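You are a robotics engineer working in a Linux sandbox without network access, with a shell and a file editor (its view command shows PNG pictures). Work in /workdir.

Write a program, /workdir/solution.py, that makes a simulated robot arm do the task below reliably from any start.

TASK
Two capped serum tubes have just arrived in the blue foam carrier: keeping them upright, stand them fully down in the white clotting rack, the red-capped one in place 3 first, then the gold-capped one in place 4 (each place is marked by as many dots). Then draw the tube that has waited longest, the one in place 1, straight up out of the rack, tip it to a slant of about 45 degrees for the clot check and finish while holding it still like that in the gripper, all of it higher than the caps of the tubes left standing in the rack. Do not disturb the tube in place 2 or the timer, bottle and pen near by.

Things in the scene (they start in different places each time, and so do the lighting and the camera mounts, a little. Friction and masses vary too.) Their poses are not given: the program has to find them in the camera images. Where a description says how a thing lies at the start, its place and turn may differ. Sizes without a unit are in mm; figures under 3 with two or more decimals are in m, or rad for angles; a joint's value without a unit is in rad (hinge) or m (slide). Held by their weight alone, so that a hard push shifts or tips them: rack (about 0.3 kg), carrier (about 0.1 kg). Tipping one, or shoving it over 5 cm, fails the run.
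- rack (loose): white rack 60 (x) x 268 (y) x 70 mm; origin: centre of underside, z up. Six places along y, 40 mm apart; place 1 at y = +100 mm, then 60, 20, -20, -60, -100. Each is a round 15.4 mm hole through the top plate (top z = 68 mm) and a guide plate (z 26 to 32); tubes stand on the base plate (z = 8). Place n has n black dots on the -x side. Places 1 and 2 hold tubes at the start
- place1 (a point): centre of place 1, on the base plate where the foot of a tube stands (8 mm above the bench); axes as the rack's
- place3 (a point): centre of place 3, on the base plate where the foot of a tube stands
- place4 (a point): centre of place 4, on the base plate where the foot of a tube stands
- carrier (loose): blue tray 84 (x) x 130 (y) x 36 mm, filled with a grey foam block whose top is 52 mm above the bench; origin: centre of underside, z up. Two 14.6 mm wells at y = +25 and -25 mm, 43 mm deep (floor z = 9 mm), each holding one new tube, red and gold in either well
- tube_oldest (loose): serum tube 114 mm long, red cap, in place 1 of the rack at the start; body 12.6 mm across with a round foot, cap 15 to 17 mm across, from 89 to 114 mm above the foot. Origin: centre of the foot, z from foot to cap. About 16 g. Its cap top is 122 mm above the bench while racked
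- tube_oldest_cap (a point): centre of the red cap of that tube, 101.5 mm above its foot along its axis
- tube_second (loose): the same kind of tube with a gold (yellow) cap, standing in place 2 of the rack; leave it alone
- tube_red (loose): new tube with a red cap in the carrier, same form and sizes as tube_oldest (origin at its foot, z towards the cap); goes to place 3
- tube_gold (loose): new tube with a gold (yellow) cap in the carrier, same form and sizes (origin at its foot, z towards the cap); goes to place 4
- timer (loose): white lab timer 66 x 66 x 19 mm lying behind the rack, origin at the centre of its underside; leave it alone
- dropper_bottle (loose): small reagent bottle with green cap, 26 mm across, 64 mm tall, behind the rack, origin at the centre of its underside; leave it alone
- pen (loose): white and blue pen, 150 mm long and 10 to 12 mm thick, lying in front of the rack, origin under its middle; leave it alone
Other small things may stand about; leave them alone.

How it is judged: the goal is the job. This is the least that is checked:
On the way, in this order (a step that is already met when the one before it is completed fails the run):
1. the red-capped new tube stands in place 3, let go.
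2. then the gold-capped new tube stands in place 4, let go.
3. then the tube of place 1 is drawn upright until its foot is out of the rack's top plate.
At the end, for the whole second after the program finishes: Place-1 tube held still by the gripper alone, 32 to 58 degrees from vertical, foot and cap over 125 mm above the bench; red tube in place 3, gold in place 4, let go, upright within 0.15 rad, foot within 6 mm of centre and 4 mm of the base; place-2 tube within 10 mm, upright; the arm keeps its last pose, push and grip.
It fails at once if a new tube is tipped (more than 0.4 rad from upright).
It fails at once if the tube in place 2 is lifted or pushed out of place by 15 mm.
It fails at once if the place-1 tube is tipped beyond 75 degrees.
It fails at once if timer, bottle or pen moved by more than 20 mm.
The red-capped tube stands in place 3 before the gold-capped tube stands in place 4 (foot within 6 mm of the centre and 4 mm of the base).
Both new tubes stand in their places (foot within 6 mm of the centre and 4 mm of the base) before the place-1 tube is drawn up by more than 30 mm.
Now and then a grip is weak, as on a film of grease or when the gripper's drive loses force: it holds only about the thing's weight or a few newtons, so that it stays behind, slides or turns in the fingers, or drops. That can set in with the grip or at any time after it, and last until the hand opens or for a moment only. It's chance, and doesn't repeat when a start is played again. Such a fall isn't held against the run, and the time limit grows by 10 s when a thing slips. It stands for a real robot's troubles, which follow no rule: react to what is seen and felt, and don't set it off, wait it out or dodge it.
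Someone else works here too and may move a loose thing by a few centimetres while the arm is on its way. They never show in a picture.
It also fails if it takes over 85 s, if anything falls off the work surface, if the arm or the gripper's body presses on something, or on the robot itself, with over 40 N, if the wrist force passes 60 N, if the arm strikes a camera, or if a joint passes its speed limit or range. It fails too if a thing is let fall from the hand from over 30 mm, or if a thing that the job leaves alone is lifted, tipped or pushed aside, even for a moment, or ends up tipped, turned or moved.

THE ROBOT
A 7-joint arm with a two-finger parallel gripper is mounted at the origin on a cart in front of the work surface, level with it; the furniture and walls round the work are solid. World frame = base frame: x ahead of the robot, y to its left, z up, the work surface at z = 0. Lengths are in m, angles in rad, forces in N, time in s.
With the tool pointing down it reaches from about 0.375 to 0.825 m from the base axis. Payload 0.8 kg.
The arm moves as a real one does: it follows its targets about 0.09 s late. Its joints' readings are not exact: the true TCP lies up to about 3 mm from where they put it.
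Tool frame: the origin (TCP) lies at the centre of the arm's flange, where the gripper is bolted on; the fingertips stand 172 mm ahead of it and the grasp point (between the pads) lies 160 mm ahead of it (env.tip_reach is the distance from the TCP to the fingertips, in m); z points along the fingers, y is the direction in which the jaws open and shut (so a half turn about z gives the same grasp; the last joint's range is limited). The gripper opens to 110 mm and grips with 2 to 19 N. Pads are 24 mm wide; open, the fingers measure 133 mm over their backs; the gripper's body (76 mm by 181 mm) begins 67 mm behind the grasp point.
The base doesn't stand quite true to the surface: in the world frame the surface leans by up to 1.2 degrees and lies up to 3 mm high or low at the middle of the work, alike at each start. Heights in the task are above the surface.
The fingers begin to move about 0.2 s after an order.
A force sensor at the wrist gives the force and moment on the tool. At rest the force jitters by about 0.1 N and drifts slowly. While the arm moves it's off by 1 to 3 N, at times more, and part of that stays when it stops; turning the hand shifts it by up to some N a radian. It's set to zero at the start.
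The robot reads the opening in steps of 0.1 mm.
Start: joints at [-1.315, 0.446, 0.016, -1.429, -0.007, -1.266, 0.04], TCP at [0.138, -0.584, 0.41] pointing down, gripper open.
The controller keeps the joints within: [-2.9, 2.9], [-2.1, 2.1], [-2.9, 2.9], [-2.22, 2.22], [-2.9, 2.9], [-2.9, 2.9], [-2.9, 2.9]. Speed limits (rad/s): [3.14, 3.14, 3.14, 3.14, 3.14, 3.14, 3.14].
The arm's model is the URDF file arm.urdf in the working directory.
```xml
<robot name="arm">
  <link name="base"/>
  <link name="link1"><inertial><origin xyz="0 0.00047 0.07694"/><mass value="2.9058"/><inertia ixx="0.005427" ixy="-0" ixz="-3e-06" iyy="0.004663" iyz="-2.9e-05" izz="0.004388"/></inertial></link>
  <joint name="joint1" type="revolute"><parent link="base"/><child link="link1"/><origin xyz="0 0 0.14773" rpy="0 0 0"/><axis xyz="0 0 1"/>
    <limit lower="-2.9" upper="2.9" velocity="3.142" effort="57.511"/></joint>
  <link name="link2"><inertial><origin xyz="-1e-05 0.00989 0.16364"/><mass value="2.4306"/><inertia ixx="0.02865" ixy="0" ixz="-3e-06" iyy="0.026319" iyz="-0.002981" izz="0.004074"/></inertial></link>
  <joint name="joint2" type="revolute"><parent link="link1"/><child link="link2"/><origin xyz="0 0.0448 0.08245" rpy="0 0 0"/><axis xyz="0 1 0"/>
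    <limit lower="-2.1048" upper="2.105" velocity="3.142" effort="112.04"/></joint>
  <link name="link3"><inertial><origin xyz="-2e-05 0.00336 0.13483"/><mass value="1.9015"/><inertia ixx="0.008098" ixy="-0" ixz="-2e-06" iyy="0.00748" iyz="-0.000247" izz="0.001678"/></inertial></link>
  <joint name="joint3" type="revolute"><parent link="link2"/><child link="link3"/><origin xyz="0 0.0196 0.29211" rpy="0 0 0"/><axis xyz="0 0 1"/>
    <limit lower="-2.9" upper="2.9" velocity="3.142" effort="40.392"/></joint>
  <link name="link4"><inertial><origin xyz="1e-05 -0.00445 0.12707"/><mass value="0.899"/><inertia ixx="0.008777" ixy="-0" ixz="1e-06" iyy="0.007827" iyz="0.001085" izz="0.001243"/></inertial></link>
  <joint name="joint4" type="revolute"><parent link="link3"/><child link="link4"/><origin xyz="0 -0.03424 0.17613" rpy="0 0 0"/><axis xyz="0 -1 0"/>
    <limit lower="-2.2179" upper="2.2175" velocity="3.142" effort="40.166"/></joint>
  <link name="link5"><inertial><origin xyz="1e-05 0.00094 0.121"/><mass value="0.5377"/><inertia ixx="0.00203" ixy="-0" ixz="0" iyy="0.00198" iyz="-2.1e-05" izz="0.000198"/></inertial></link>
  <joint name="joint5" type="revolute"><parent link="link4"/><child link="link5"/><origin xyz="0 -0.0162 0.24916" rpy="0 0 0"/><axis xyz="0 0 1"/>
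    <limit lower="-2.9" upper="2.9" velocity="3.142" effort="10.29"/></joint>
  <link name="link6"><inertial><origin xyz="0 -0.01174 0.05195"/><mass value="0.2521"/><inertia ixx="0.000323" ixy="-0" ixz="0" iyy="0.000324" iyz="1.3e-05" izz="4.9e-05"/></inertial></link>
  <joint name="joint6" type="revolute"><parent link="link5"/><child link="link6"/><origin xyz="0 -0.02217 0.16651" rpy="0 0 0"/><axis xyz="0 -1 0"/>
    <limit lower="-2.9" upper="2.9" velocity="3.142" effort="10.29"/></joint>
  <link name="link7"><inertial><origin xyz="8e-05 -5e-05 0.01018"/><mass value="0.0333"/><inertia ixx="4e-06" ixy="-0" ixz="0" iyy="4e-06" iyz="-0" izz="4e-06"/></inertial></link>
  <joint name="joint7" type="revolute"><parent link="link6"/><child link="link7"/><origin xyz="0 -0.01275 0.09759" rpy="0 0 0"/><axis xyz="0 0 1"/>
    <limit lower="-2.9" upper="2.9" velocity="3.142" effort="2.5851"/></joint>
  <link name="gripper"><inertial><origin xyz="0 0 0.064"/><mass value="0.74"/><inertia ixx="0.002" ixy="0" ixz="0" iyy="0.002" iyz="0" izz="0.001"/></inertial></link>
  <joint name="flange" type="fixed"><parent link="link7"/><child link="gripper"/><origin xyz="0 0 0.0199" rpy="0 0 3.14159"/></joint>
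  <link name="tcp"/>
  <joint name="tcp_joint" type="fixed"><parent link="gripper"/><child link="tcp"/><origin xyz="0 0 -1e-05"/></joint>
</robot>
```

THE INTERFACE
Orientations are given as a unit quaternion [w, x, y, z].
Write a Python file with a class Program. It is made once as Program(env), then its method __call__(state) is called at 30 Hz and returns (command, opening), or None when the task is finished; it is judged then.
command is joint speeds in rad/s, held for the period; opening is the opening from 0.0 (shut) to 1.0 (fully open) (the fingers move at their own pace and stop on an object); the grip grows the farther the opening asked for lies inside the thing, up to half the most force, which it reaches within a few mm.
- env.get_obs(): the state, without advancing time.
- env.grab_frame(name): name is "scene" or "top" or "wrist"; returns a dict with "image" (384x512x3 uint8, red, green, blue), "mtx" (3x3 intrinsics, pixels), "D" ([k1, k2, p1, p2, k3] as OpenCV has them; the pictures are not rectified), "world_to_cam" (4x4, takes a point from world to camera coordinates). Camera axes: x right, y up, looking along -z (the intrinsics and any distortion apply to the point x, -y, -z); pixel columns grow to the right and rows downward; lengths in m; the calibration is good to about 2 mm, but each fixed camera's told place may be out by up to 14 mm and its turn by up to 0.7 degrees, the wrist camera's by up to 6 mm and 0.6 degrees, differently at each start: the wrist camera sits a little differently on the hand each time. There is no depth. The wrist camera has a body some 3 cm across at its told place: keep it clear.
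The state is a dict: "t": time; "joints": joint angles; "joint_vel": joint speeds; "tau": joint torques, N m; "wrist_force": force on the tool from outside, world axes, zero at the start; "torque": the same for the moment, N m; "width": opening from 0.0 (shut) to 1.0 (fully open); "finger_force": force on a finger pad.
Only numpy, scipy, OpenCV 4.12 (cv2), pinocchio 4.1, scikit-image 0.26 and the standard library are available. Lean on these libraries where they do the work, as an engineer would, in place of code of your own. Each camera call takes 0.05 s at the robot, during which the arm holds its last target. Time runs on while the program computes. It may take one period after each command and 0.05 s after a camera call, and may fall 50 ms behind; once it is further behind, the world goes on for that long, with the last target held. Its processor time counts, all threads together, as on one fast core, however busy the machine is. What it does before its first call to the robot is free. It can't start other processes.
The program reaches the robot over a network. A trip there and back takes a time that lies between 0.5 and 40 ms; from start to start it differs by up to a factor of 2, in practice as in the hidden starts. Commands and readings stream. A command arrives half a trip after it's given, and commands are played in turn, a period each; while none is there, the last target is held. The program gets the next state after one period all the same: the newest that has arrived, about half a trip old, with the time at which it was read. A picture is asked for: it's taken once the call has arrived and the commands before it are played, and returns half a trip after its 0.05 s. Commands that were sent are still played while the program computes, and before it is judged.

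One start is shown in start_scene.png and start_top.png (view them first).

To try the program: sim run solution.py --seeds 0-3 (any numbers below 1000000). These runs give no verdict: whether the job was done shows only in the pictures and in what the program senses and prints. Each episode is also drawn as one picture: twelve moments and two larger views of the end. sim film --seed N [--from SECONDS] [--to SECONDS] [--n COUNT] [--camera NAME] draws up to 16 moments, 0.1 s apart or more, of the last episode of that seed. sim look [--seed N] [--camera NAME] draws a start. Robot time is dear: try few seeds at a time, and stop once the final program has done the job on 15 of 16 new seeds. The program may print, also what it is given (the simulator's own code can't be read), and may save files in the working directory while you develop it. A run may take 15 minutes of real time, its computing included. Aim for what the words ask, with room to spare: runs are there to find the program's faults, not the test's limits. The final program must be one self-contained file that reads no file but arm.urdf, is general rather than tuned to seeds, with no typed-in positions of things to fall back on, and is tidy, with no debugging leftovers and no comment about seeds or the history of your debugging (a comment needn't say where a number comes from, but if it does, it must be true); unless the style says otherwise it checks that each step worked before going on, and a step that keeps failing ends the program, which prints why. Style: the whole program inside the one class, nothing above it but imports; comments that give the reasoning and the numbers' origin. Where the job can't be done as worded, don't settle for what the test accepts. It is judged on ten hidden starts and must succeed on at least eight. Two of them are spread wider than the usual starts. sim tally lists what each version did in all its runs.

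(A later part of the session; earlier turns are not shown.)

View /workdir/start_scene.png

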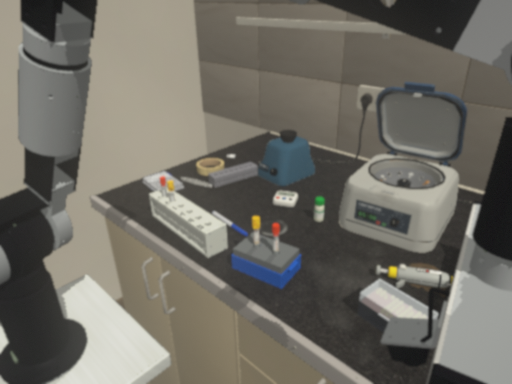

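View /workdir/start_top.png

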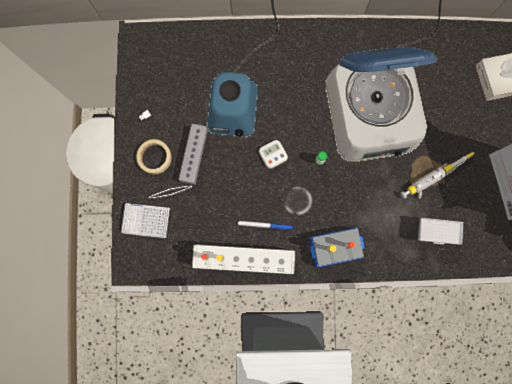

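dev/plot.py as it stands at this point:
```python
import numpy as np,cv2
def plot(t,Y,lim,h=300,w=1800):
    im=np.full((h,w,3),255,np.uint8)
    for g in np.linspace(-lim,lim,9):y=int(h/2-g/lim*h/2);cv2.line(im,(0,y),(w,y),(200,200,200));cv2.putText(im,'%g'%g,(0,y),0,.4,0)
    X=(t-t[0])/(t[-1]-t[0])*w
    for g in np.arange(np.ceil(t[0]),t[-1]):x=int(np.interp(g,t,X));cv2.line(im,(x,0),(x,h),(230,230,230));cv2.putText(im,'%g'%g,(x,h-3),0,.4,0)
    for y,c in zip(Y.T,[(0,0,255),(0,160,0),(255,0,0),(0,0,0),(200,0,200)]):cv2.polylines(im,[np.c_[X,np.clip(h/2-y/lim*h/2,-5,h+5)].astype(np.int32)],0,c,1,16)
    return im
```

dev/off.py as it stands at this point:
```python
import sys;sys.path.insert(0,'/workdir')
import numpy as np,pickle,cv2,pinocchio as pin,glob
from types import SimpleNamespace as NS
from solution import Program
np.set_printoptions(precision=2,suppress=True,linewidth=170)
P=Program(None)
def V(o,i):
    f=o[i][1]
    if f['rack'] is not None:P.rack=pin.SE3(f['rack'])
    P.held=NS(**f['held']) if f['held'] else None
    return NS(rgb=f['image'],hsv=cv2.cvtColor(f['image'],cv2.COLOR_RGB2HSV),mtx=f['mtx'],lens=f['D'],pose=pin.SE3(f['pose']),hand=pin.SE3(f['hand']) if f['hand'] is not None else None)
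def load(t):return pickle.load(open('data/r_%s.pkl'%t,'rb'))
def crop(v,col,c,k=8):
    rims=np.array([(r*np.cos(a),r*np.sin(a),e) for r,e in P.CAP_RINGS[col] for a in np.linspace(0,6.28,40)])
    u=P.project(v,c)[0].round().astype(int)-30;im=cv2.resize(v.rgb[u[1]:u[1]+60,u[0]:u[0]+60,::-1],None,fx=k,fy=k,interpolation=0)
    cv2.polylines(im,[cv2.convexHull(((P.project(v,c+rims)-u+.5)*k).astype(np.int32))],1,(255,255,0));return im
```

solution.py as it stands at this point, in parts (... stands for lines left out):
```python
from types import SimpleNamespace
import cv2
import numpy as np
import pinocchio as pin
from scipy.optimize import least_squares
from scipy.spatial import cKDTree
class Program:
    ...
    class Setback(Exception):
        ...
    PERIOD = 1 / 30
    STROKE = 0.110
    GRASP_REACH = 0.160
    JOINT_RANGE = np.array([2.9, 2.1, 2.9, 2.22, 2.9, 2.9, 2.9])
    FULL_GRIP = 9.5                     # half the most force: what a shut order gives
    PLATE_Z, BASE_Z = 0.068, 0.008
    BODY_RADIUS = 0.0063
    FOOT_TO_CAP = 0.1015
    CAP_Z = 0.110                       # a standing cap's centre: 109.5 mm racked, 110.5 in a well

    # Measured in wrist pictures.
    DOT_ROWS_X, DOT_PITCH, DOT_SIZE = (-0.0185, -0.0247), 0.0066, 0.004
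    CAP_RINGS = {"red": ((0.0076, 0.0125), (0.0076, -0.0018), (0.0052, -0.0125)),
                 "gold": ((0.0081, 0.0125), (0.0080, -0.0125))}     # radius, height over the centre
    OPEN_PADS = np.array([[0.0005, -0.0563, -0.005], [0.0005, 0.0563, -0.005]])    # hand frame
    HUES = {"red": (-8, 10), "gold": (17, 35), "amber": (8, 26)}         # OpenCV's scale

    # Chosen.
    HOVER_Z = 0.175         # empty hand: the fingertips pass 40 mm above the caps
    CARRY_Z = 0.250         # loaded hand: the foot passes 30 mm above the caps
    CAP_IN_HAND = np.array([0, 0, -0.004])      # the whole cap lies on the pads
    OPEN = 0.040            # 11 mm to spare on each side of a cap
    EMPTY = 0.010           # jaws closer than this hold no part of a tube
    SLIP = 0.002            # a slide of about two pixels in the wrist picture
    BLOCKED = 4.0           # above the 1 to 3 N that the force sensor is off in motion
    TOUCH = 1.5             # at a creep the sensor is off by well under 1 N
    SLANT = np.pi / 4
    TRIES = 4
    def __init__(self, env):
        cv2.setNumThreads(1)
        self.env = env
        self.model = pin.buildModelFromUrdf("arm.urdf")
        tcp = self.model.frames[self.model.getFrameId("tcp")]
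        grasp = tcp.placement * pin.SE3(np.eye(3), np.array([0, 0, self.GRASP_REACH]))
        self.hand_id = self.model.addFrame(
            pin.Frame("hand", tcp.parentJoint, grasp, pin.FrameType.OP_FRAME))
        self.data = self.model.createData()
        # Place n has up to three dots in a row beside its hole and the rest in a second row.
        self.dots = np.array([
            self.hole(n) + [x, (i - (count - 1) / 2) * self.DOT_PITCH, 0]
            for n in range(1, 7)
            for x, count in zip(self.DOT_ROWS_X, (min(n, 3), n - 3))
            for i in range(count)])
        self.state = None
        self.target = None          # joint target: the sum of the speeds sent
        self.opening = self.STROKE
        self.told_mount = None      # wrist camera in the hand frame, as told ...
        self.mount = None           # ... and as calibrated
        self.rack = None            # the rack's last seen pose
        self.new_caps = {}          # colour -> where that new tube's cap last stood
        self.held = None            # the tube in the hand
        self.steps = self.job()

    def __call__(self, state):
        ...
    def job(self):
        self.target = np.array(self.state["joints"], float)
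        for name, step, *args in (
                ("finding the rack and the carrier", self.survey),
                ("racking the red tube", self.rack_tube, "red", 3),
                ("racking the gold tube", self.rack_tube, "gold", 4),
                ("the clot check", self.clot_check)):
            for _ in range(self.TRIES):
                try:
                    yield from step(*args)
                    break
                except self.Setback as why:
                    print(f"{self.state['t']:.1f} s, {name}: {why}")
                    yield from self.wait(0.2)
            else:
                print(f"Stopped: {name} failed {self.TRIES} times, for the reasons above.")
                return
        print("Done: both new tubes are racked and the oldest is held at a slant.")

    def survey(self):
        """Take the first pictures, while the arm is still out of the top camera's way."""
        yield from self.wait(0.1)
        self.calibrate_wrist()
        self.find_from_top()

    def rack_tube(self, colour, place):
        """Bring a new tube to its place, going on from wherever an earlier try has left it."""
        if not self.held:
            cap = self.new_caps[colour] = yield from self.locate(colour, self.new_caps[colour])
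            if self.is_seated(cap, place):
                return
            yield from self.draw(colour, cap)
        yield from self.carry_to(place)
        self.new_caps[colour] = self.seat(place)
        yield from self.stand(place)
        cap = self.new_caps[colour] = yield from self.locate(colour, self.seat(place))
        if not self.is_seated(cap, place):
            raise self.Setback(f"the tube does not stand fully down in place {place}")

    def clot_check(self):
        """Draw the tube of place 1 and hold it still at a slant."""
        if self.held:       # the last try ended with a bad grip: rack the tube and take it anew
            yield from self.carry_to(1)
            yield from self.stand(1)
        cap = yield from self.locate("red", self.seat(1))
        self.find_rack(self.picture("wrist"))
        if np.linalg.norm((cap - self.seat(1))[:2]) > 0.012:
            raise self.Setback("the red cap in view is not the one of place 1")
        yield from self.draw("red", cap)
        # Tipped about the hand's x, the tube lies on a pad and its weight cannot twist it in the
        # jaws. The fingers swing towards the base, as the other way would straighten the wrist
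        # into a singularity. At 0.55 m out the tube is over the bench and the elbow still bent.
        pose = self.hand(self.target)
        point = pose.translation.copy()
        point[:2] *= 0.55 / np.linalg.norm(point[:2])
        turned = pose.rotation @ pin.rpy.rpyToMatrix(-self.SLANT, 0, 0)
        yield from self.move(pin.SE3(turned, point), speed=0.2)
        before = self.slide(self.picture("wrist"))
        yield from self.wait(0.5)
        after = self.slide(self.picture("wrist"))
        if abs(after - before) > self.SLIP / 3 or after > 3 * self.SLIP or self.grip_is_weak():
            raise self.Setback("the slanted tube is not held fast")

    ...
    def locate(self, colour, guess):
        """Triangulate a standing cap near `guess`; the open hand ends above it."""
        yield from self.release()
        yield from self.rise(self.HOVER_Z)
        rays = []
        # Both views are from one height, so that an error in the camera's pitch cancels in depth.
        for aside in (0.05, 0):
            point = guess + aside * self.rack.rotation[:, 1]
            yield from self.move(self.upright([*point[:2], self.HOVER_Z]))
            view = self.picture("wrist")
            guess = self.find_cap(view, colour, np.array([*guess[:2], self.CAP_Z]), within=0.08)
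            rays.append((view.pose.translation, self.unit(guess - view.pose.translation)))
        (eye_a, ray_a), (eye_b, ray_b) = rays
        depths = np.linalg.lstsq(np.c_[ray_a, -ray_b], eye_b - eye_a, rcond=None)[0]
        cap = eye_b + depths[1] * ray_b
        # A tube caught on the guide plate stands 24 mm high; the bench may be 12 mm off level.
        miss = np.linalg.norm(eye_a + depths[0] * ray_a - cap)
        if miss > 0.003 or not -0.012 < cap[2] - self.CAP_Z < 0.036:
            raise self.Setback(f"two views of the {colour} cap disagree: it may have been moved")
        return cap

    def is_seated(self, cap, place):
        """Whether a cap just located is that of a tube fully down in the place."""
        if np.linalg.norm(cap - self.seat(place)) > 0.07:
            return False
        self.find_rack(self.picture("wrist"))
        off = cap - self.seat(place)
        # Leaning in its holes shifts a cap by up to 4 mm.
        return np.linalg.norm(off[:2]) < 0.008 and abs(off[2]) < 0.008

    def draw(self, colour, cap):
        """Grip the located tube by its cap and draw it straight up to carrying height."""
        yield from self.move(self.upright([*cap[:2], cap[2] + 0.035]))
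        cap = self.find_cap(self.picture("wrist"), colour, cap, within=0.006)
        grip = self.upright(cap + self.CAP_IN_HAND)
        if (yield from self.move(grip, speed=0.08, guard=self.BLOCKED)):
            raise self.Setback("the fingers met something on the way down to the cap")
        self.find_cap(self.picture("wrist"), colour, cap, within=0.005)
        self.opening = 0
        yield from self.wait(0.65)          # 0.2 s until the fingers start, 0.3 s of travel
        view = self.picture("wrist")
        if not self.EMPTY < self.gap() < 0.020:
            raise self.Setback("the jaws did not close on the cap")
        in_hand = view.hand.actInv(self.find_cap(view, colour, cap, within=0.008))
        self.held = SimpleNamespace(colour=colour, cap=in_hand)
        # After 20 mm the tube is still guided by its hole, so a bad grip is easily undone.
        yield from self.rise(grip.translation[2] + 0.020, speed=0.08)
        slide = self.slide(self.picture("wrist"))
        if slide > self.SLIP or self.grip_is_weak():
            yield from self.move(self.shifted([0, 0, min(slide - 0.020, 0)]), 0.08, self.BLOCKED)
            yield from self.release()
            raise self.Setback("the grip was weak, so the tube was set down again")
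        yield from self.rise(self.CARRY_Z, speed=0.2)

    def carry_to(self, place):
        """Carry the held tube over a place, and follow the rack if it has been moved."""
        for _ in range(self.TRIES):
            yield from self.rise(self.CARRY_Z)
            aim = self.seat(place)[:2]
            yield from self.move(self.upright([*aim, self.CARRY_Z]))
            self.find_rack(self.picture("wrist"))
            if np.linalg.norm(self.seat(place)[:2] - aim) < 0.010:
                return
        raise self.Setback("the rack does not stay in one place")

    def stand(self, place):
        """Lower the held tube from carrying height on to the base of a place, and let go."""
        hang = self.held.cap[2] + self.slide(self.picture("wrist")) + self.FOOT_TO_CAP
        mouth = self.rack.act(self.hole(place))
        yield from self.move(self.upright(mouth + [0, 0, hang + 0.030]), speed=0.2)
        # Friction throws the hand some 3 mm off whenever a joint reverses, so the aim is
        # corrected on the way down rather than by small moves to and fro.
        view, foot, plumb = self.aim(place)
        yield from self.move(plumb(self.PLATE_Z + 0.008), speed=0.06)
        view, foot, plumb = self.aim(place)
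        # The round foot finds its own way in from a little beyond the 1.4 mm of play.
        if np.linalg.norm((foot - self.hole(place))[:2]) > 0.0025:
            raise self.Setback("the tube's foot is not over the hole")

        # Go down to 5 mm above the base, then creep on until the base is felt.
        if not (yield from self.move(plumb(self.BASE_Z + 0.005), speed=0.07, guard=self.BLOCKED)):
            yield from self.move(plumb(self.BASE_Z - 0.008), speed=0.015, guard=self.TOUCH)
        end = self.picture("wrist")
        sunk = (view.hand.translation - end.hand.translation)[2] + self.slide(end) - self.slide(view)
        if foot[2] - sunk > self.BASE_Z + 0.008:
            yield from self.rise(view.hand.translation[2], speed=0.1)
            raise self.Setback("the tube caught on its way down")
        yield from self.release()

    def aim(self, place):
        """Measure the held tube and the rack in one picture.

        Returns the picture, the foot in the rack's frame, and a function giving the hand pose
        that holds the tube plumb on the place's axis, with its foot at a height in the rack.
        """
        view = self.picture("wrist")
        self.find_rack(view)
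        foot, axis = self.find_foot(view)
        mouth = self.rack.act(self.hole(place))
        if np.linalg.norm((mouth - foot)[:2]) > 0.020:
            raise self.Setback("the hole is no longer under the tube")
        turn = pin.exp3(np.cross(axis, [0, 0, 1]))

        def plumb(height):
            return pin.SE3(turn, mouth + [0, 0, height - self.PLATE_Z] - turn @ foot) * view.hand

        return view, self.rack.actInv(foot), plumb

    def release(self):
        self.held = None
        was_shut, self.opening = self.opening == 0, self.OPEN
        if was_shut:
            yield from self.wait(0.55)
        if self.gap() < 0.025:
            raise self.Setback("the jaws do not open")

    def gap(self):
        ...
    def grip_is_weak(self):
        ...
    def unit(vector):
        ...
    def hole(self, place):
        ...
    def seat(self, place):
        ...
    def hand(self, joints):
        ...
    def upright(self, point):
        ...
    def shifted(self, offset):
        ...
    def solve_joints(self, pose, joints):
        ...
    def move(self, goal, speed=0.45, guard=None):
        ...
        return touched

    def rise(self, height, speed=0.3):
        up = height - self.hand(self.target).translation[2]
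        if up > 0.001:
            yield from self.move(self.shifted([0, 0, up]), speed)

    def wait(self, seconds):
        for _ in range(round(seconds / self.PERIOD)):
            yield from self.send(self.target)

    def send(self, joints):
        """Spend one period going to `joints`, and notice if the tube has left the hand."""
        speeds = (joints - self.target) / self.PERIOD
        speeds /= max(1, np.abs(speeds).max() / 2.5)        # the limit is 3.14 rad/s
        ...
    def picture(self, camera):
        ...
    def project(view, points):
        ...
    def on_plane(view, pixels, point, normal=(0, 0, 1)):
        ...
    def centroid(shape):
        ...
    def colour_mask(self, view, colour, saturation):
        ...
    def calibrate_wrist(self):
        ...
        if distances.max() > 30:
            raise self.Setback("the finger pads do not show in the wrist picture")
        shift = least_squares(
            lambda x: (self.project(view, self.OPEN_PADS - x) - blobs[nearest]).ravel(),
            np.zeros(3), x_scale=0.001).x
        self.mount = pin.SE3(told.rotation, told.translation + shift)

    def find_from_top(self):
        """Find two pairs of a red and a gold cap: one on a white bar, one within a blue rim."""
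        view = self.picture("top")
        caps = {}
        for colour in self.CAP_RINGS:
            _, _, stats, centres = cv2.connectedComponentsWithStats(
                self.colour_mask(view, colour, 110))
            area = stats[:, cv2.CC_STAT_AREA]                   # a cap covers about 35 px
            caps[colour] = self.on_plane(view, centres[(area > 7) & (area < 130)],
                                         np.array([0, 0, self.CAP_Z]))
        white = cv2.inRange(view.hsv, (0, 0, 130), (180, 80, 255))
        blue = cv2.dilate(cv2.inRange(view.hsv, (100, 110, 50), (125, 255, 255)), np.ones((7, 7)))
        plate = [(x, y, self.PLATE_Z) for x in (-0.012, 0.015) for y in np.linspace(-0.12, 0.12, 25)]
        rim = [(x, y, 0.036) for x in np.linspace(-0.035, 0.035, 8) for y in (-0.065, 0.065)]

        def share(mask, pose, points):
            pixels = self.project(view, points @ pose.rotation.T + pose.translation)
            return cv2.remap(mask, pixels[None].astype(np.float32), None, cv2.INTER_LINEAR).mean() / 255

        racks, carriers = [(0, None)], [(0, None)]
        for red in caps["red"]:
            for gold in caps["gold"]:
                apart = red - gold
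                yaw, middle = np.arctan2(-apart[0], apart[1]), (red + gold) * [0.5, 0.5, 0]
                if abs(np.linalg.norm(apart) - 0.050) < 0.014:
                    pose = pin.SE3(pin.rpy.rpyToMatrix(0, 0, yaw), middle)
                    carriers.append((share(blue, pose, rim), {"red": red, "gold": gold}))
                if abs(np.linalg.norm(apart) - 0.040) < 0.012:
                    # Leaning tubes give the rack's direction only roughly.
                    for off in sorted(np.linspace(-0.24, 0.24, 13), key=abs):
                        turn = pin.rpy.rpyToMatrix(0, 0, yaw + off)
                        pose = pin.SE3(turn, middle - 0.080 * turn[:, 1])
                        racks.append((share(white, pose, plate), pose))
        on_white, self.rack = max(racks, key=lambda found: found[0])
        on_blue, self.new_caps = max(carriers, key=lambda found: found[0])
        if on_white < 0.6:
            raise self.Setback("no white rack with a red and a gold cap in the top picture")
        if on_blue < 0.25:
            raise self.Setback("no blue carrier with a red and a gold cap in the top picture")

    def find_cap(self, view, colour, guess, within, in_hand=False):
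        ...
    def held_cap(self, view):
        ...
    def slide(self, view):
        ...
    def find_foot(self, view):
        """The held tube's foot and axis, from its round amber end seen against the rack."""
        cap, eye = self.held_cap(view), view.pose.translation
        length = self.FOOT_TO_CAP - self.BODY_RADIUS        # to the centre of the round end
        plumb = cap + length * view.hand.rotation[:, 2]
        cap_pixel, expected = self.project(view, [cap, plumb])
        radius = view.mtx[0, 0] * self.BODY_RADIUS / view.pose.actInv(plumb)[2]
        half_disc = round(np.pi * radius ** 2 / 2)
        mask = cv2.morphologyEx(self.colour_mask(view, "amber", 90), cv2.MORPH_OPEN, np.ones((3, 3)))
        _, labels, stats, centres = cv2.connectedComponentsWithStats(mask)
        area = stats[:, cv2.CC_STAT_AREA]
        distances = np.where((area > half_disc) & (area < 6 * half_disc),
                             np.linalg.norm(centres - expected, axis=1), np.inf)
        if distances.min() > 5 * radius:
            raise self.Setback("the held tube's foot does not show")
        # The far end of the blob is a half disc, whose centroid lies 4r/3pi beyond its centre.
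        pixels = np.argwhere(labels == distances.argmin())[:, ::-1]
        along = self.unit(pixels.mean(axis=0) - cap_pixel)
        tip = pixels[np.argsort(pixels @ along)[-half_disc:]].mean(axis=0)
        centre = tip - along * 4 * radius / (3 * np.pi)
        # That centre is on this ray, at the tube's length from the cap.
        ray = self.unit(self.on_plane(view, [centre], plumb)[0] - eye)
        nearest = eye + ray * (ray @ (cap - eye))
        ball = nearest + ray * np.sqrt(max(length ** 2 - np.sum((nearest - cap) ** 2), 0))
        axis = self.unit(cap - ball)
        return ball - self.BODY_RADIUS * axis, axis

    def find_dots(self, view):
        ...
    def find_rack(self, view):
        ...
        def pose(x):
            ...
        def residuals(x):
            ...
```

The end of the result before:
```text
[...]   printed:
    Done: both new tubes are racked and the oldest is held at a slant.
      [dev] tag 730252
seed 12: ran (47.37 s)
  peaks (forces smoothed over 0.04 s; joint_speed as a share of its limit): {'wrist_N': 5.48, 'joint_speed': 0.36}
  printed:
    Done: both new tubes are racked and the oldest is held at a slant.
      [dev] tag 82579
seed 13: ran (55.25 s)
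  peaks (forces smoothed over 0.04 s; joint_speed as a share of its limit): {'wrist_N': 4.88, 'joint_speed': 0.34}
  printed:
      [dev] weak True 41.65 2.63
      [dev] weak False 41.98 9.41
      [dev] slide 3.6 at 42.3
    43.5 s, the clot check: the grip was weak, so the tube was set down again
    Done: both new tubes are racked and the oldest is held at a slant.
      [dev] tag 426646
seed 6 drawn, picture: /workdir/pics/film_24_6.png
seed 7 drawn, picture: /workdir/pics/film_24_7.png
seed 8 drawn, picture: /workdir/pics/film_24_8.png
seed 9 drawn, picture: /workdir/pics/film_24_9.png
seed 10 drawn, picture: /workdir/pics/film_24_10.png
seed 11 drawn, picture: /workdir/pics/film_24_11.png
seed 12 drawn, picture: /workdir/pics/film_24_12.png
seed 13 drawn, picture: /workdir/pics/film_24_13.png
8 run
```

```bash
cd /workdir; sed -n 8,42p data/r_919744.txt; python3 - <<'E'
import sys;sys.path.insert(0,'dev')
from plot import *
np.set_printoptions(precision=2,suppress=True,linewidth=170)
ims=[]
for t,a in ((919744,5.7),(365054,6),(426646,41.1)):
    T=np.load('data/r_%d.npy'%t);k=(T[:,0]>a)&(T[:,0]<a+1.6);print(T[k][::2,[0,3,10,11]].T*np.array([[1],[1e3],[1],[1]]))
    ims.append(plot(T[:,0],np.c_[T[:,4:7],T[:,11]],12,400))
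cv2.imwrite('m.png',np.vstack(ims))
E
```

View /workdir/m.png

```text
4.31 #4 cap red [ 530.1 -227.1  105.3] hand [-1.3  0.1 35.4] gap 40.0
5.51   move [ 530.1 -227.1  101.3] guard 4.0 False z 102.0 Fpk [-0.9 -0.9  1.4]
5.51 #5 cap red [ 530.1 -226.9  105.3] hand [-0.5  0.4 -3.4] gap 40.0
6.24 #6 cap red [ 530.4 -226.9  105.3] hand [-0.5  0.1 -3.4] gap 15.0
7.02   move [ 530.1 -227.1  121.3] guard None False z 121.2 Fpk [ 2.2  1.7 -2.1]
7.02 #7 cap red [ 529.5 -226.7  122.8] hand [-0.5  0.1 -1.5] gap 14.9
8.52   move [ 530.1 -227.1  250. ] guard None False z 250.7 Fpk [-1.   1.5  1.9]
10.32   move [483.1 149.7 250. ] guard None False z 250.9 Fpk [-2.7 -2.5 -2.3]
10.32 #8 rack [483.9 159.   66.4] [ 0.  -0.  10.2]
10.32 #9 cap red [482.9 150.3 252.8] hand [-0.5  0.1 -2. ] gap 14.9
11.26   move [483.9 159.  195.8] guard None False z 196.9 Fpk [-1.8  0.9 -2.3]
11.26 #10 rack [484.  158.7  65.4] [-0.4  0.  10.1]
11.26 #10 cap red [484.8 159.7 198.8] hand [-0.5  0.2 -1.9] gap 14.9
11.26 foot in rack [ 3.6 18.9 99.8] hand [ 1.2 -2.1 99.5] lean [-1.6  0.7]
12.39   move [484.3 158.3 173. ] guard None False z 173.6 Fpk [-0.9 -0.7 -1. ]
12.39 #11 rack [484.1 158.6  66.3] [ 0.  -0.  10.1]
12.39 #11 cap red [484.6 158.8 175.1] hand [-0.5  0.1 -1.5] gap 14.9
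12.39 foot in rack [ 0.5 20.3 75.3] hand [  1.   -2.1 100. ] lean [-0.  -0.1]
14.33   move [484.3 158.1 111.3] guard 4.0 False z 112.0 Fpk [-1.   1.2 -1. ]
15.70   move [484.3 158.1  98.3] guard 1.5 True z 102.3 Fpk [ 0.5 -0.5  5.1]
15.70 #12 cap red [484.9 158.8 104. ] hand [-0.5  0.2 -1.7] gap 14.9
15.70 #12 cap red [484.6 158.8 175.1] hand [-0.5  0.1 -1.5] gap 14.9
17.17   move [484.9 158.3 175. ] guard None False z 174.9 Fpk [-0.9  1.7  1.7]
17.93   move [475.3 207.8 175. ] guard None False z 176.6 Fpk [-1.2 -2.6  0.8]
17.93 #13 cap red [484.1 161.6 110. ] hand [47.  -0.  66.4] gap 40.0
18.73   move [484.1 161.6 175. ] guard None False z 175.7 Fpk [ 1.2 -1.7  1.1]
18.73 #14 cap red [484.3 160.3 110. ] hand [ 0.3  1.1 65.7] gap 40.0
18.73 located red [484.1 162.3 104.3] in rack [  0.6  23.6 106.1]
18.73 #15 rack [484.1 158.7  66.5] [ 0.   0.  10.2]
20.41   move [ 514.  -137.3  175. ] guard None False z 175.8 Fpk [2.3 2.7 3.1]
20.41 #16 cap gold [ 527.4 -175.6  110. ] hand [40.4 -6.6 65.8] gap 40.0
21.18   move [ 527.4 -175.6  175. ] guard None False z 175.3 Fpk [-1.   1.5 -0.7]
21.18 #17 cap gold [ 527.4 -175.9  110. ] hand [-0.6  0.3 65.3] gap 40.0
21.18 located gold [ 527.4 -175.4  108.7] in rack [ -16.3 -316.5  110.4]
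21.88   move [ 527.4 -175.4  143.7] guard None False z 144.1 Fpk [-1.3  1.2  1.3]
[[  5.71   5.78   5.84   5.91   5.97   6.04   6.11   6.17   6.24   6.38   6.45   6.52   6.58   6.65   6.72   6.78   6.85   6.92   6.98   7.12   7.18   7.25]
 [101.98 101.96 101.96 101.96 101.95 101.95 101.96 101.96 101.97 101.95 101.96 101.97 102.67 105.68 110.84 116.17 119.62 120.95 121.18 121.42 121.52 121.84]
 [ 39.99  39.99  36.87  29.06  20.    14.79  14.79  14.79  15.    15.1   15.1   15.21  15.41  15.    14.89  14.89  14.89  14.89  14.89  14.89  14.89  14.89]
 [  0.     0.     0.     0.     0.     9.49   9.49   9.49   2.96   0.93   0.93   0.93   0.93   9.41   9.41   9.41   9.4    9.4    9.4    9.4    9.4    9.4 ]]
[[  6.01   6.08   6.14   6.21   6.28   6.34   6.41   6.47   6.62   6.69   6.76   6.83   6.89   6.96   7.03   7.09   7.16   7.22   7.29   7.44   7.51   7.58]
 [101.86 101.87 101.86 101.86 101.86 101.85 101.86 101.86 101.86 101.87 101.86 102.   103.93 108.09 113.57 118.15 120.5  121.18 121.3  121.54 121.64 122.15]
 [ 39.99  39.79  34.27  25.73  16.46  14.79  14.79  14.79  15.1   15.1   15.1   15.21  14.89  14.89  14.89  14.89  14.89  14.89  14.89  14.89  14.89  14.89]
 [  0.     0.     0.     0.     0.     9.5    9.5    9.5    0.85   0.84   0.83   0.83   9.46   9.46   9.45   9.45   9.45   9.45   9.45   9.45   9.45   9.45]]
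[[ 41.12  41.18  41.25  41.32  41.38  41.45  41.52  41.65  41.72  41.78  41.85  41.92  41.98  42.05  42.12  42.18  42.25  42.32  42.46  42.52  42.59  42.66]
 [102.8  102.81 102.81 102.8  102.81 102.79 102.8  102.81 102.8  102.8  102.84 104.38 108.48 114.04 118.77 121.17 121.68 121.79 122.13 122.2  122.2  121.52]
 [ 39.47  33.22  24.58  15.31  14.79  14.79  14.79  15.1   15.1   15.1   15.1   15.41  15.    15.    15.    14.89  14.89  14.89  14.89  14.89  14.89  14.89]
 [  0.     0.     0.     0.1    9.5    9.5    9.5    2.63   1.82   1.77   1.77   1.77   9.41   9.41   9.41   9.4    9.4    9.4    9.4    9.4    9.46   9.47]]
```

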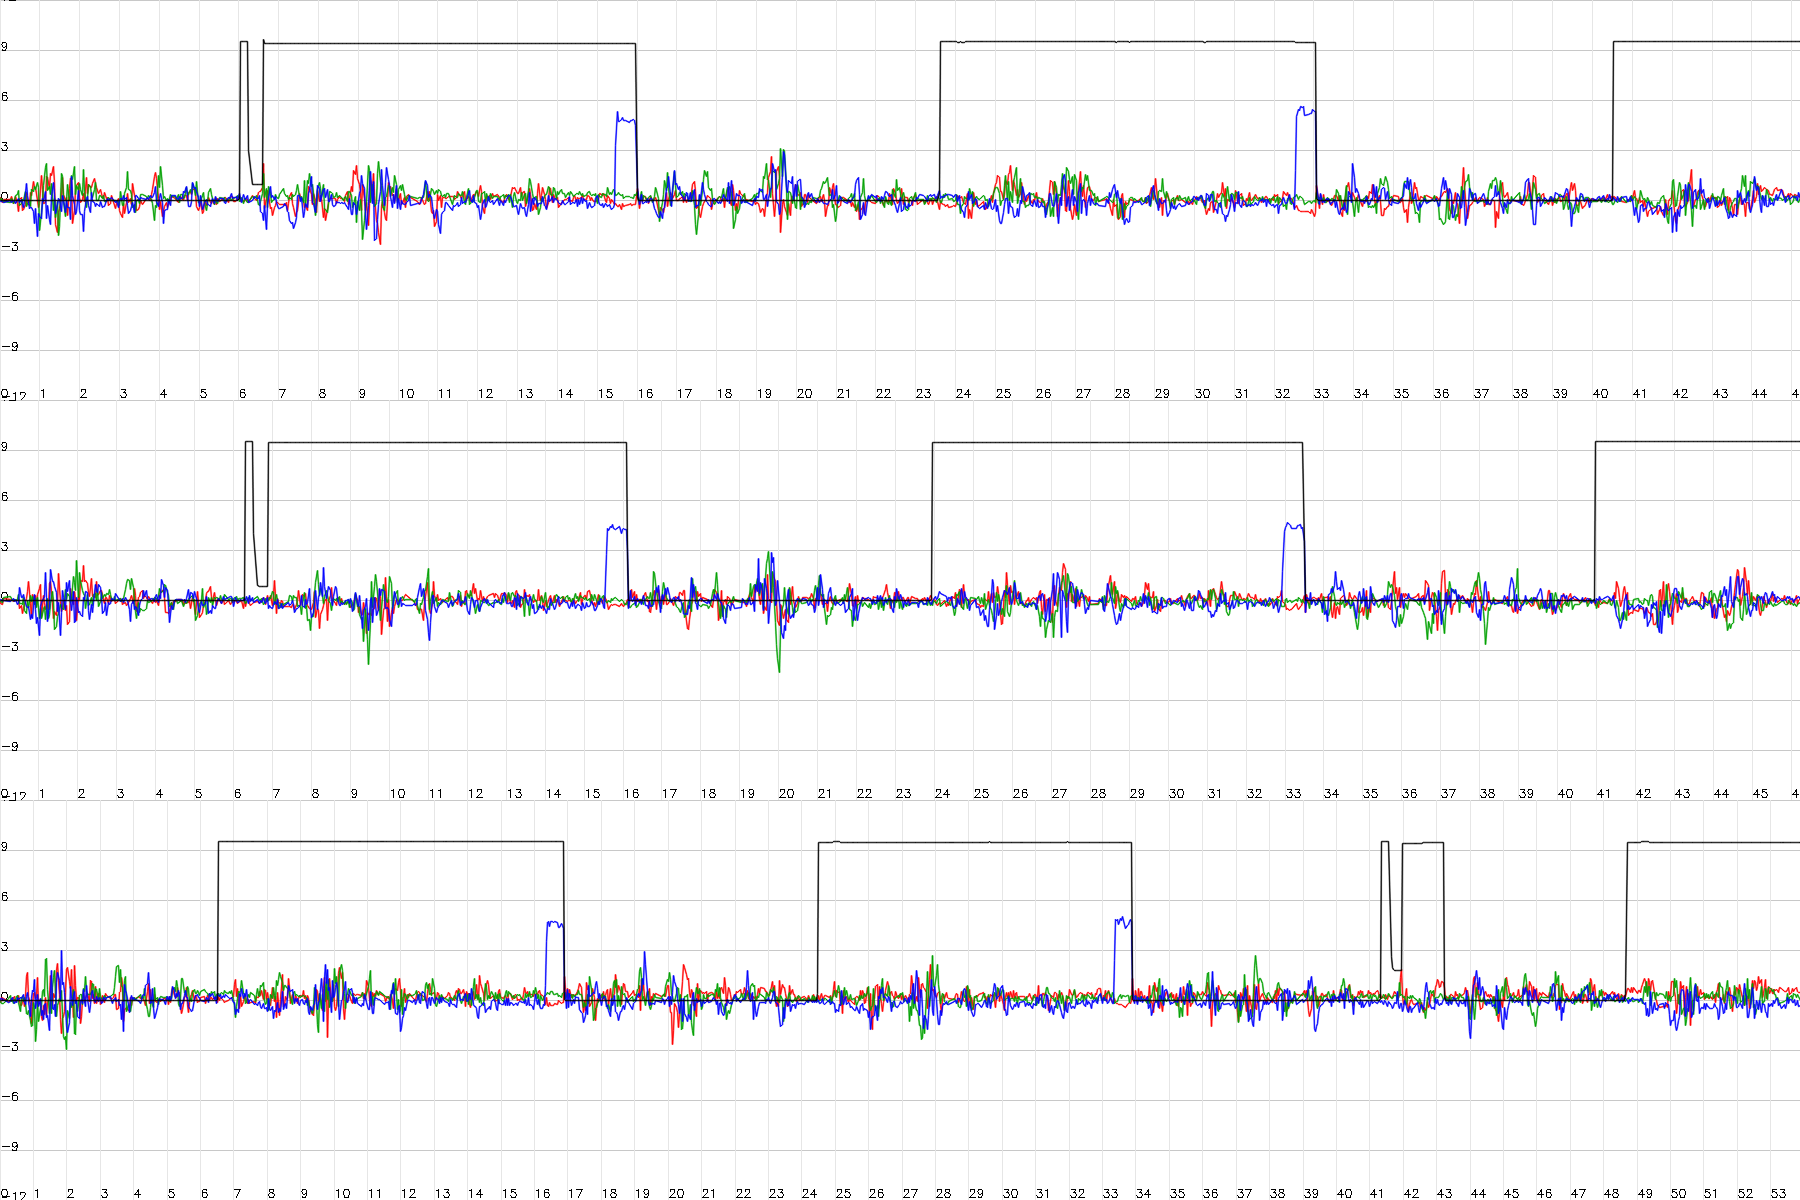

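```bash
cd /workdir; python3 - <<'E'
s=open('solution.py').read()
def R(a,b):
    global s
    assert a in s,a
    s=s.replace(a,b)
def B(a,b,new):
    global s
    i=s.index(a);j=s.index(b,i);s=s[:i]+new+s[j:]
R('''    CAP_RINGS = {"red": ((0.0076, 0.0125), (0.0076, -0.0018), (0.0052, -0.0125)),
                 "gold": ((0.0081, 0.0125), (0.0080, -0.0125))}     # radius, height over the centre
''','''    # A cap's outline, as rings of (radius, height above the point 101.5 mm up the tube).
    CAP_RINGS = {"red": ((0.0076, 0.0095), (0.0076, -0.0048), (0.0052, -0.0155)),
                 "gold": ((0.0081, 0.0125), (0.0080, -0.0125))}
''')
R("self.new_caps = {}          # colour -> where that new tube's cap last stood","self.in_carrier = {}        # colour -> cap position, of tubes not yet taken to the rack")
R("        self.steps = self.job()","        self.attempt = 0            # how often the present step has failed\n        self.steps = self.job()")
R("on_blue, self.new_caps","on_blue, self.in_carrier")
R('''            for _ in range(self.TRIES):
                try:''','''            for self.attempt in range(self.TRIES):
                try:''')
B("        if not self.held:\n            cap = self.new_caps","    def clot_check",'''        if not self.held:
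            if colour in self.in_carrier:
                cap = self.in_carrier[colour] = yield from self.locate(colour, self.in_carrier[colour])
            else:
                cap = yield from self.locate_in_rack(colour, place)
                if self.is_down(cap, place):
                    return
            yield from self.draw(colour, cap)
        yield from self.carry_to(place)
        self.in_carrier.pop(colour, None)
        yield from self.stand(place)
        cap = yield from self.locate_in_rack(colour, place)
        if not self.is_down(cap, place):
            raise self.Setback(f"the tube does not stand fully down in place {place}")

''')
B('''        cap = yield from self.locate("red", self.seat(1))''','''        yield from self.draw("red"''','''        cap = yield from self.locate_in_rack("red", 1)
''')
B("        rays = []\n","        # A tube caught on",'''        # Both views are from one height, so that an error in the camera's pitch cancels in depth.
        # Each new try looks from farther aside, in case a finger or a glint hid the cap.
        aside = 0.05 + 0.015 * self.attempt
        eye_a, spot_a = yield from self.sight(colour, guess, aside)
        if np.linalg.norm((spot_a - guess)[:2]) > 0.025:    # moved: the views could be too close
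            eye_a, spot_a = yield from self.sight(colour, spot_a, aside)
        eye_b, spot_b = yield from self.sight(colour, spot_a, 0)
        ray_a, ray_b = spot_a - eye_a, spot_b - eye_b
        depths = np.linalg.lstsq(np.c_[ray_a, -ray_b], eye_b - eye_a, rcond=None)[0]
        cap = eye_b + depths[1] * ray_b
''')
B("    def is_seated","    def draw",'''    def sight(self, colour, guess, aside):
        """Hover beside a cap; return the camera's place and a point on its ray to the cap."""
        point = guess + aside * self.rack.rotation[:, 1]
        yield from self.move(self.upright([*point[:2], self.HOVER_Z]))
        view = self.picture("wrist")
        # Search wide enough for the top camera's error plus a shift of a few centimetres.
        spot = self.find_cap(view, colour, np.array([*guess[:2], self.CAP_Z]), within=0.09)
        return view.pose.translation, spot

    def locate_in_rack(self, colour, place):
        """Locate the cap in a place, making sure it is not a neighbour of the same colour."""
        cap = yield from self.locate(colour, self.seat(place))
        self.find_rack(self.picture("wrist"))
        # Leaning in its holes shifts a cap by about 4 mm at most; the next place is 40 mm away.
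        if np.linalg.norm((cap - self.seat(place))[:2]) > 0.010:
            raise self.Setback(f"the {colour} cap in view is not over place {place}")
        return cap

    def is_down(self, cap, place):
        """Whether a cap is at racked height, within a third of the guide plate's 24 mm step."""
        return abs(cap[2] - self.seat(place)[2]) < 0.008

''')
R('''        yield from self.wait(0.65)          # 0.2 s until the fingers start, 0.3 s of travel
''','''        yield from self.wait(1.5, until=lambda: self.gap() < 0.020)
        yield from self.wait(0.2)           # the last 5 mm, and for the force to build up
''')
B("        was_shut, self.opening","    def gap",'''        self.opening = self.OPEN
        yield from self.wait(1.5, until=lambda: self.gap() > 0.9 * self.OPEN)
        if self.gap() < 0.9 * self.OPEN:
            raise self.Setback("the jaws do not open")

''')
R('''    def wait(self, seconds):
        for _ in range(round(seconds / self.PERIOD)):
''','''    def wait(self, seconds, until=lambda: False):
        for _ in range(round(seconds / self.PERIOD)):
            if until():
                return
''')
B("        hang = self.held","        # The round foot finds",'''        # Friction throws the hand some 3 mm off whenever a joint reverses, so the aim is
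        # corrected on the way down rather than by small moves to and fro.
        view, foot, plumb = self.aim(place)
        for clearance, speed in ((0.028, 0.2), (0.008, 0.06)):
            yield from self.move(plumb(self.PLATE_Z + clearance), speed)
            view, foot, plumb = self.aim(place)
''')
R("(mouth - foot)[:2]) > 0.020:\n            raise self.Setback(\"the hole is no longer under the tube\")","(mouth - view.hand.translation)[:2]) > 0.020:\n            raise self.Setback(\"the hole is no longer under the hand\")")
R("distances.min() > 5 * radius:","distances.min() > 6 * radius:        # 38 mm: a turn of 0.4 rad in the fingers")
open('solution.py','w').write(s)
E
for s in $(seq 100 147); do p=$(sim look --seed $s --camera top | awk '{print $2}'); mv $p looks/t$s.png; done
python3 - <<'E'
import sys;sys.path.insert(0,'dev')
from off import *
import inspect,textwrap,solution
# foot at carrying height, on the stored frames
for fn in glob.glob('data/r_*.pkl')+glob.glob('old/r_*.pkl'):
    o=pickle.load(open(fn,'rb'));L=[]
    for i in range(2,len(o)-2):
        v=V(o,i)
        if P.held and v.hand.translation[2]>.16:
            try:L.append(' %d:%s'%(v.hand.translation[2]*1e3,(v.hand.actInv(P.find_foot(v)[0])*1e3).round(1)))
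            except Exception as e:L.append(str(e))
    print(*L[:4],'|',*L[-3::2])
src=textwrap.dedent(inspect.getsource(Program.find_from_top))+"    return on_white,on_blue,sorted(c[0] for c in carriers)[-2],len(racks),len(carriers)\n"
g=vars(solution).copy();exec(src,g);v0=V(o,1)
for fn in sorted(glob.glob('looks/t*')):
    v0.rgb=cv2.imread(fn)[...,::-1].copy();v0.hsv=cv2.cvtColor(v0.rgb,cv2.COLOR_RGB2HSV);P.picture=lambda c:v0
    try:print(fn,np.array(g['find_from_top'](P)),P.rack.translation[:2],round(pin.rpy.matrixToRpy(P.rack.rotation)[2],2),P.in_carrier['red'][:2],P.in_carrier['gold'][:2])
    except Exception as e:print(fn,e)
E
```

```text
 251:[-1.3 -0.2 95.3]  250:[-1.3 -0.2 95.3]  195:[-1.1 -0.2 94.9]  172:[-1.2 -0.1 95.5] |  250:[-3.5  0.3 98.2]  172:[-3.4  0.3 98.2]
 251:[-0.4 -0.3 94.8]  251:[-0.5 -0.4 94.9]  195:[-0.1 -0.5 94.1]  173:[-0.4 -0.5 95. ] |  251:[-2.5  2.  98.2]  172:[-2.5  1.2 98.2]
 251:[-0.1  1.3 95.1]  250:[-0.   1.3 95.3]  250:[-0.1  1.3 95.3]  197:[-0.1  1.3 94.9] |  251:[-2.3  2.8 98. ]  173:[-2.2  2.7 97.9]
 250:[ 1.8 -2.4 96.4]  250:[ 1.8 -2.4 96.4]  196:[ 2.1 -2.1 96.4]  173:[ 1.9 -1.9 97. ] |  250:[ 1.8  1.6 98.4]  172:[ 2.   1.9 98.3]
 251:[-1.3 -0.6 95.2]  251:[-1.2 -0.6 95.2]  194:[-0.9 -0.8 94.8]  171:[-1.1 -0.8 95.5] |  251:[-4.1  1.4 98.1]  170:[-3.8  1.6 98. ]
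 251:[-1.2 -2.1 96.1]  251:[-1.3 -2.1 96.1]  197:[-1.1 -1.8 95.7]  173:[-1.2 -2.1 96.6] |  251:[-2.9  1.2 98.1]  172:[-2.8  1.2 98.3]
 251:[-0.7 -0.1 95.1]  250:[-0.7 -0.2 94.9]  250:[-0.6 -0.2 94.9]  196:[-0.4 -0.2 94.4] |  251:[ 2.8 -0.6 98.3]  172:[ 2.9 -0.6 98.1]
 251:[-1.1 -0.8 95.2]  250:[-1.1 -0.8 95.2]  195:[-0.9 -0.7 94.9]  172:[-1.  -0.8 95.6] |  251:[-2.6  1.6 98.2]  171:[-2.6  1.6 98.3]
 251:[-0.5 -1.  95.1]  250:[-0.5 -1.1 95.1]  250:[-0.5 -1.1 95.1]  194:[-0.5 -1.  94.9] |  251:[-3.1 -2.3 98.2]  170:[-3.1 -2.3 98.2]
 251:[-1.2  0.2 94.9]  251:[-1.3 -0.  94.8]  195:[-1.  -0.2 94.2]  172:[-1.2 -0.3 95.1] |  251:[-4.4 -1.2 98.6]  173:[-4.3 -1.1 98.6]
 251:[-1.5 -0.8 94.8]  250:[-1.6 -0.8 95. ]  250:[-1.5 -0.8 95. ]  196:[-1.4 -1.  94.9] |  251:[ 1.2 -1.9 98.5]  173:[ 1.3 -2.1 98.4]
looks/t100.png [ 1.    0.94  0.   27.    3.  ] [0.5  0.18] -0.32 [ 0.48 -0.08] [ 0.46 -0.03]
looks/t101.png [ 0.98  0.89  0.   27.    3.  ] [0.6  0.05] -0.07 [ 0.42 -0.12] [ 0.43 -0.07]
looks/t102.png [ 1.    0.94  0.   27.    3.  ] [0.47 0.05] -0.13 [ 0.57 -0.14] [ 0.57 -0.09]
looks/t103.png [ 1.    0.87  0.   27.    3.  ] [ 0.44 -0.01] 0.18 [ 0.58 -0.21] [ 0.58 -0.16]
looks/t104.png [ 1.    0.91  0.   27.    3.  ] [0.5  0.11] -0.25 [ 0.62 -0.18] [ 0.61 -0.23]
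looks/t105.png [ 1.   0.9  0.  27.   3. ] [0.49 0.07] -0.02 [ 0.61 -0.12] [ 0.61 -0.17]
looks/t106.png [ 1.    0.87  0.   27.    3.  ] [0.52 0.18] -0.08 [ 0.52 -0.18] [ 0.51 -0.23]
looks/t107.png [ 1.    0.97  0.   27.    3.  ] [0.5  0.09] 0.13 [ 0.46 -0.22] [ 0.45 -0.17]
looks/t108.png [ 0.99  0.96  0.   27.    3.  ] [0.6  0.06] -0.16 [ 0.39 -0.16] [ 0.41 -0.21]
looks/t109.png [ 0.97  0.88  0.   27.    3.  ] [0.63 0.04] -0.23 [ 0.49 -0.11] [ 0.49 -0.16]
looks/t110.png [ 0.98  0.94  0.   27.    3.  ] [0.59 0.03] -0.16 [ 0.4  -0.22] [ 0.39 -0.17]
looks/t111.png [ 0.97  0.91  0.   27.    3.  ] [ 0.59 -0.  ] 0.12 [ 0.49 -0.22] [ 0.47 -0.18]
looks/t112.png [ 1.   0.9  0.  27.   3. ] [0.49 0.13] -0.3 [ 0.59 -0.12] [ 0.58 -0.17]
looks/t113.png [ 0.97  0.89  0.   27.    3.  ] [0.65 0.06] -0.04 [ 0.51 -0.05] [ 0.5 -0.1]
looks/t114.png [ 0.99  0.94  0.   27.    3.  ] [0.57 0.05] 0.05 [ 0.57 -0.19] [ 0.55 -0.23]
looks/t115.png [ 1.    0.98  0.   27.    3.  ] [0.54 0.11] 0.14 [ 0.54 -0.19] [ 0.53 -0.15]
looks/t116.png [ 0.98  0.87  0.   27.    3.  ] [0.6  0.12] 0.15 [ 0.57 -0.12] [ 0.56 -0.17]
looks/t117.png [ 1.    0.88  0.   27.    3.  ] [0.51 0.12] -0.14 [ 0.46 -0.25] [ 0.47 -0.2 ]
looks/t118.png [ 0.99  0.92  0.   27.    3.  ] [0.58 0.1 ] 0.15 [ 0.58 -0.22] [ 0.56 -0.17]
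looks/t119.png [ 0.98  0.92  0.   27.    3.  ] [0.58 0.05] -0.28 [ 0.45 -0.17] [ 0.48 -0.13]
looks/t120.png [ 0.96  0.9   0.   27.    3.  ] [0.66 0.05] 0.05 [ 0.55 -0.08] [ 0.56 -0.12]
looks/t121.png [ 1.    0.88  0.   27.    3.  ] [0.52 0.17] 0.01 [ 0.52 -0.21] [ 0.54 -0.17]
looks/t122.png [ 0.96  0.92  0.   27.    3.  ] [0.65 0.  ] -0.33 [ 0.49 -0.22] [ 0.52 -0.18]
looks/t123.png [ 1.    0.99  0.   27.    3.  ] [0.53 0.15] -0.25 [ 0.49 -0.11] [ 0.48 -0.06]
looks/t124.png [ 1.    0.91  0.   27.    3.  ] [0.48 0.11] 0.12 [ 0.45 -0.11] [ 0.44 -0.16]
looks/t125.png [ 0.97  0.93  0.   27.    3.  ] [ 0.62 -0.01] -0.33 [ 0.48 -0.2 ] [ 0.46 -0.25]
looks/t126.png [ 1.    0.88  0.   27.    3.  ] [0.54 0.12] 0.18 [ 0.43 -0.17] [ 0.41 -0.12]
looks/t127.png [ 0.99  0.96  0.   27.    3.  ] [0.56 0.02] 0.24 [ 0.44 -0.08] [ 0.45 -0.13]
looks/t128.png [ 0.95  0.88  0.   27.    3.  ] [0.67 0.04] -0.18 [ 0.54 -0.09] [ 0.54 -0.04]
looks/t129.png [ 1.    0.91  0.   27.    3.  ] [0.53 0.15] 0.18 [ 0.54 -0.18] [ 0.56 -0.13]
looks/t130.png [ 1.    0.89  0.   27.    3.  ] [0.48 0.14] -0.07 [ 0.53 -0.08] [ 0.52 -0.13]
looks/t131.png [ 1.    0.94  0.   27.    3.  ] [0.5  0.12] -0.26 [ 0.51 -0.19] [ 0.49 -0.23]
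looks/t132.png [ 1.    0.98  0.   27.    3.  ] [0.46 0.2 ] 0.14 [ 0.5  -0.09] [ 0.53 -0.13]
looks/t133.png [ 0.97  0.93  0.   27.    3.  ] [0.62 0.02] -0.04 [ 0.47 -0.15] [ 0.44 -0.11]
looks/t134.png [ 1.    0.88  0.   27.    3.  ] [0.48 0.04] 0.13 [ 0.53 -0.22] [ 0.53 -0.17]
looks/t135.png [ 0.98  0.89  0.   27.    3.  ] [0.57 0.13] 0.24 [ 0.57 -0.14] [ 0.57 -0.09]
looks/t136.png [ 1.    0.89  0.   27.    3.  ] [0.54 0.16] -0.15 [ 0.45 -0.15] [ 0.44 -0.19]
looks/t137.png [ 0.97  0.89  0.   27.    3.  ] [0.6  0.09] -0.03 [ 0.5  -0.09] [ 0.5  -0.14]
looks/t138.png [ 1.    0.92  0.   27.    3.  ] [0.45 0.19] 0.2 [ 0.55 -0.11] [ 0.53 -0.16]
looks/t139.png [ 1.    0.91  0.   27.    3.  ] [0.57 0.09] -0.32 [ 0.47 -0.17] [ 0.48 -0.22]
looks/t140.png [ 0.96  0.98  0.   27.    3.  ] [0.63 0.06] -0.31 [ 0.5  -0.09] [ 0.49 -0.04]
looks/t141.png [ 1.    0.88  0.   27.    3.  ] [0.46 0.2 ] -0.24 [ 0.46 -0.16] [ 0.48 -0.12]
looks/t142.png [ 1.    0.91  0.   27.    3.  ] [0.45 0.19] 0.22 [ 0.48 -0.11] [ 0.48 -0.16]
looks/t143.png [ 0.98  0.88  0.   27.    3.  ] [0.61 0.09] 0.04 [ 0.44 -0.1 ] [ 0.44 -0.15]
looks/t144.png [ 1.    0.88  0.   27.    3.  ] [0.55 0.08] -0.26 [ 0.54 -0.13] [ 0.56 -0.17]
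looks/t145.png [ 1.    0.97  0.   27.    3.  ] [ 0.46 -0.01] -0.25 [ 0.55 -0.13] [ 0.57 -0.17]
looks/t146.png [ 0.98  0.88  0.   27.    3.  ] [0.58 0.04] -0.16 [ 0.47 -0.25] [ 0.46 -0.2 ]
looks/t147.png [ 0.96  0.88  0.   27.    3.  ] [0.66 0.09] 0.05 [ 0.43 -0.19] [ 0.42 -0.24]
```

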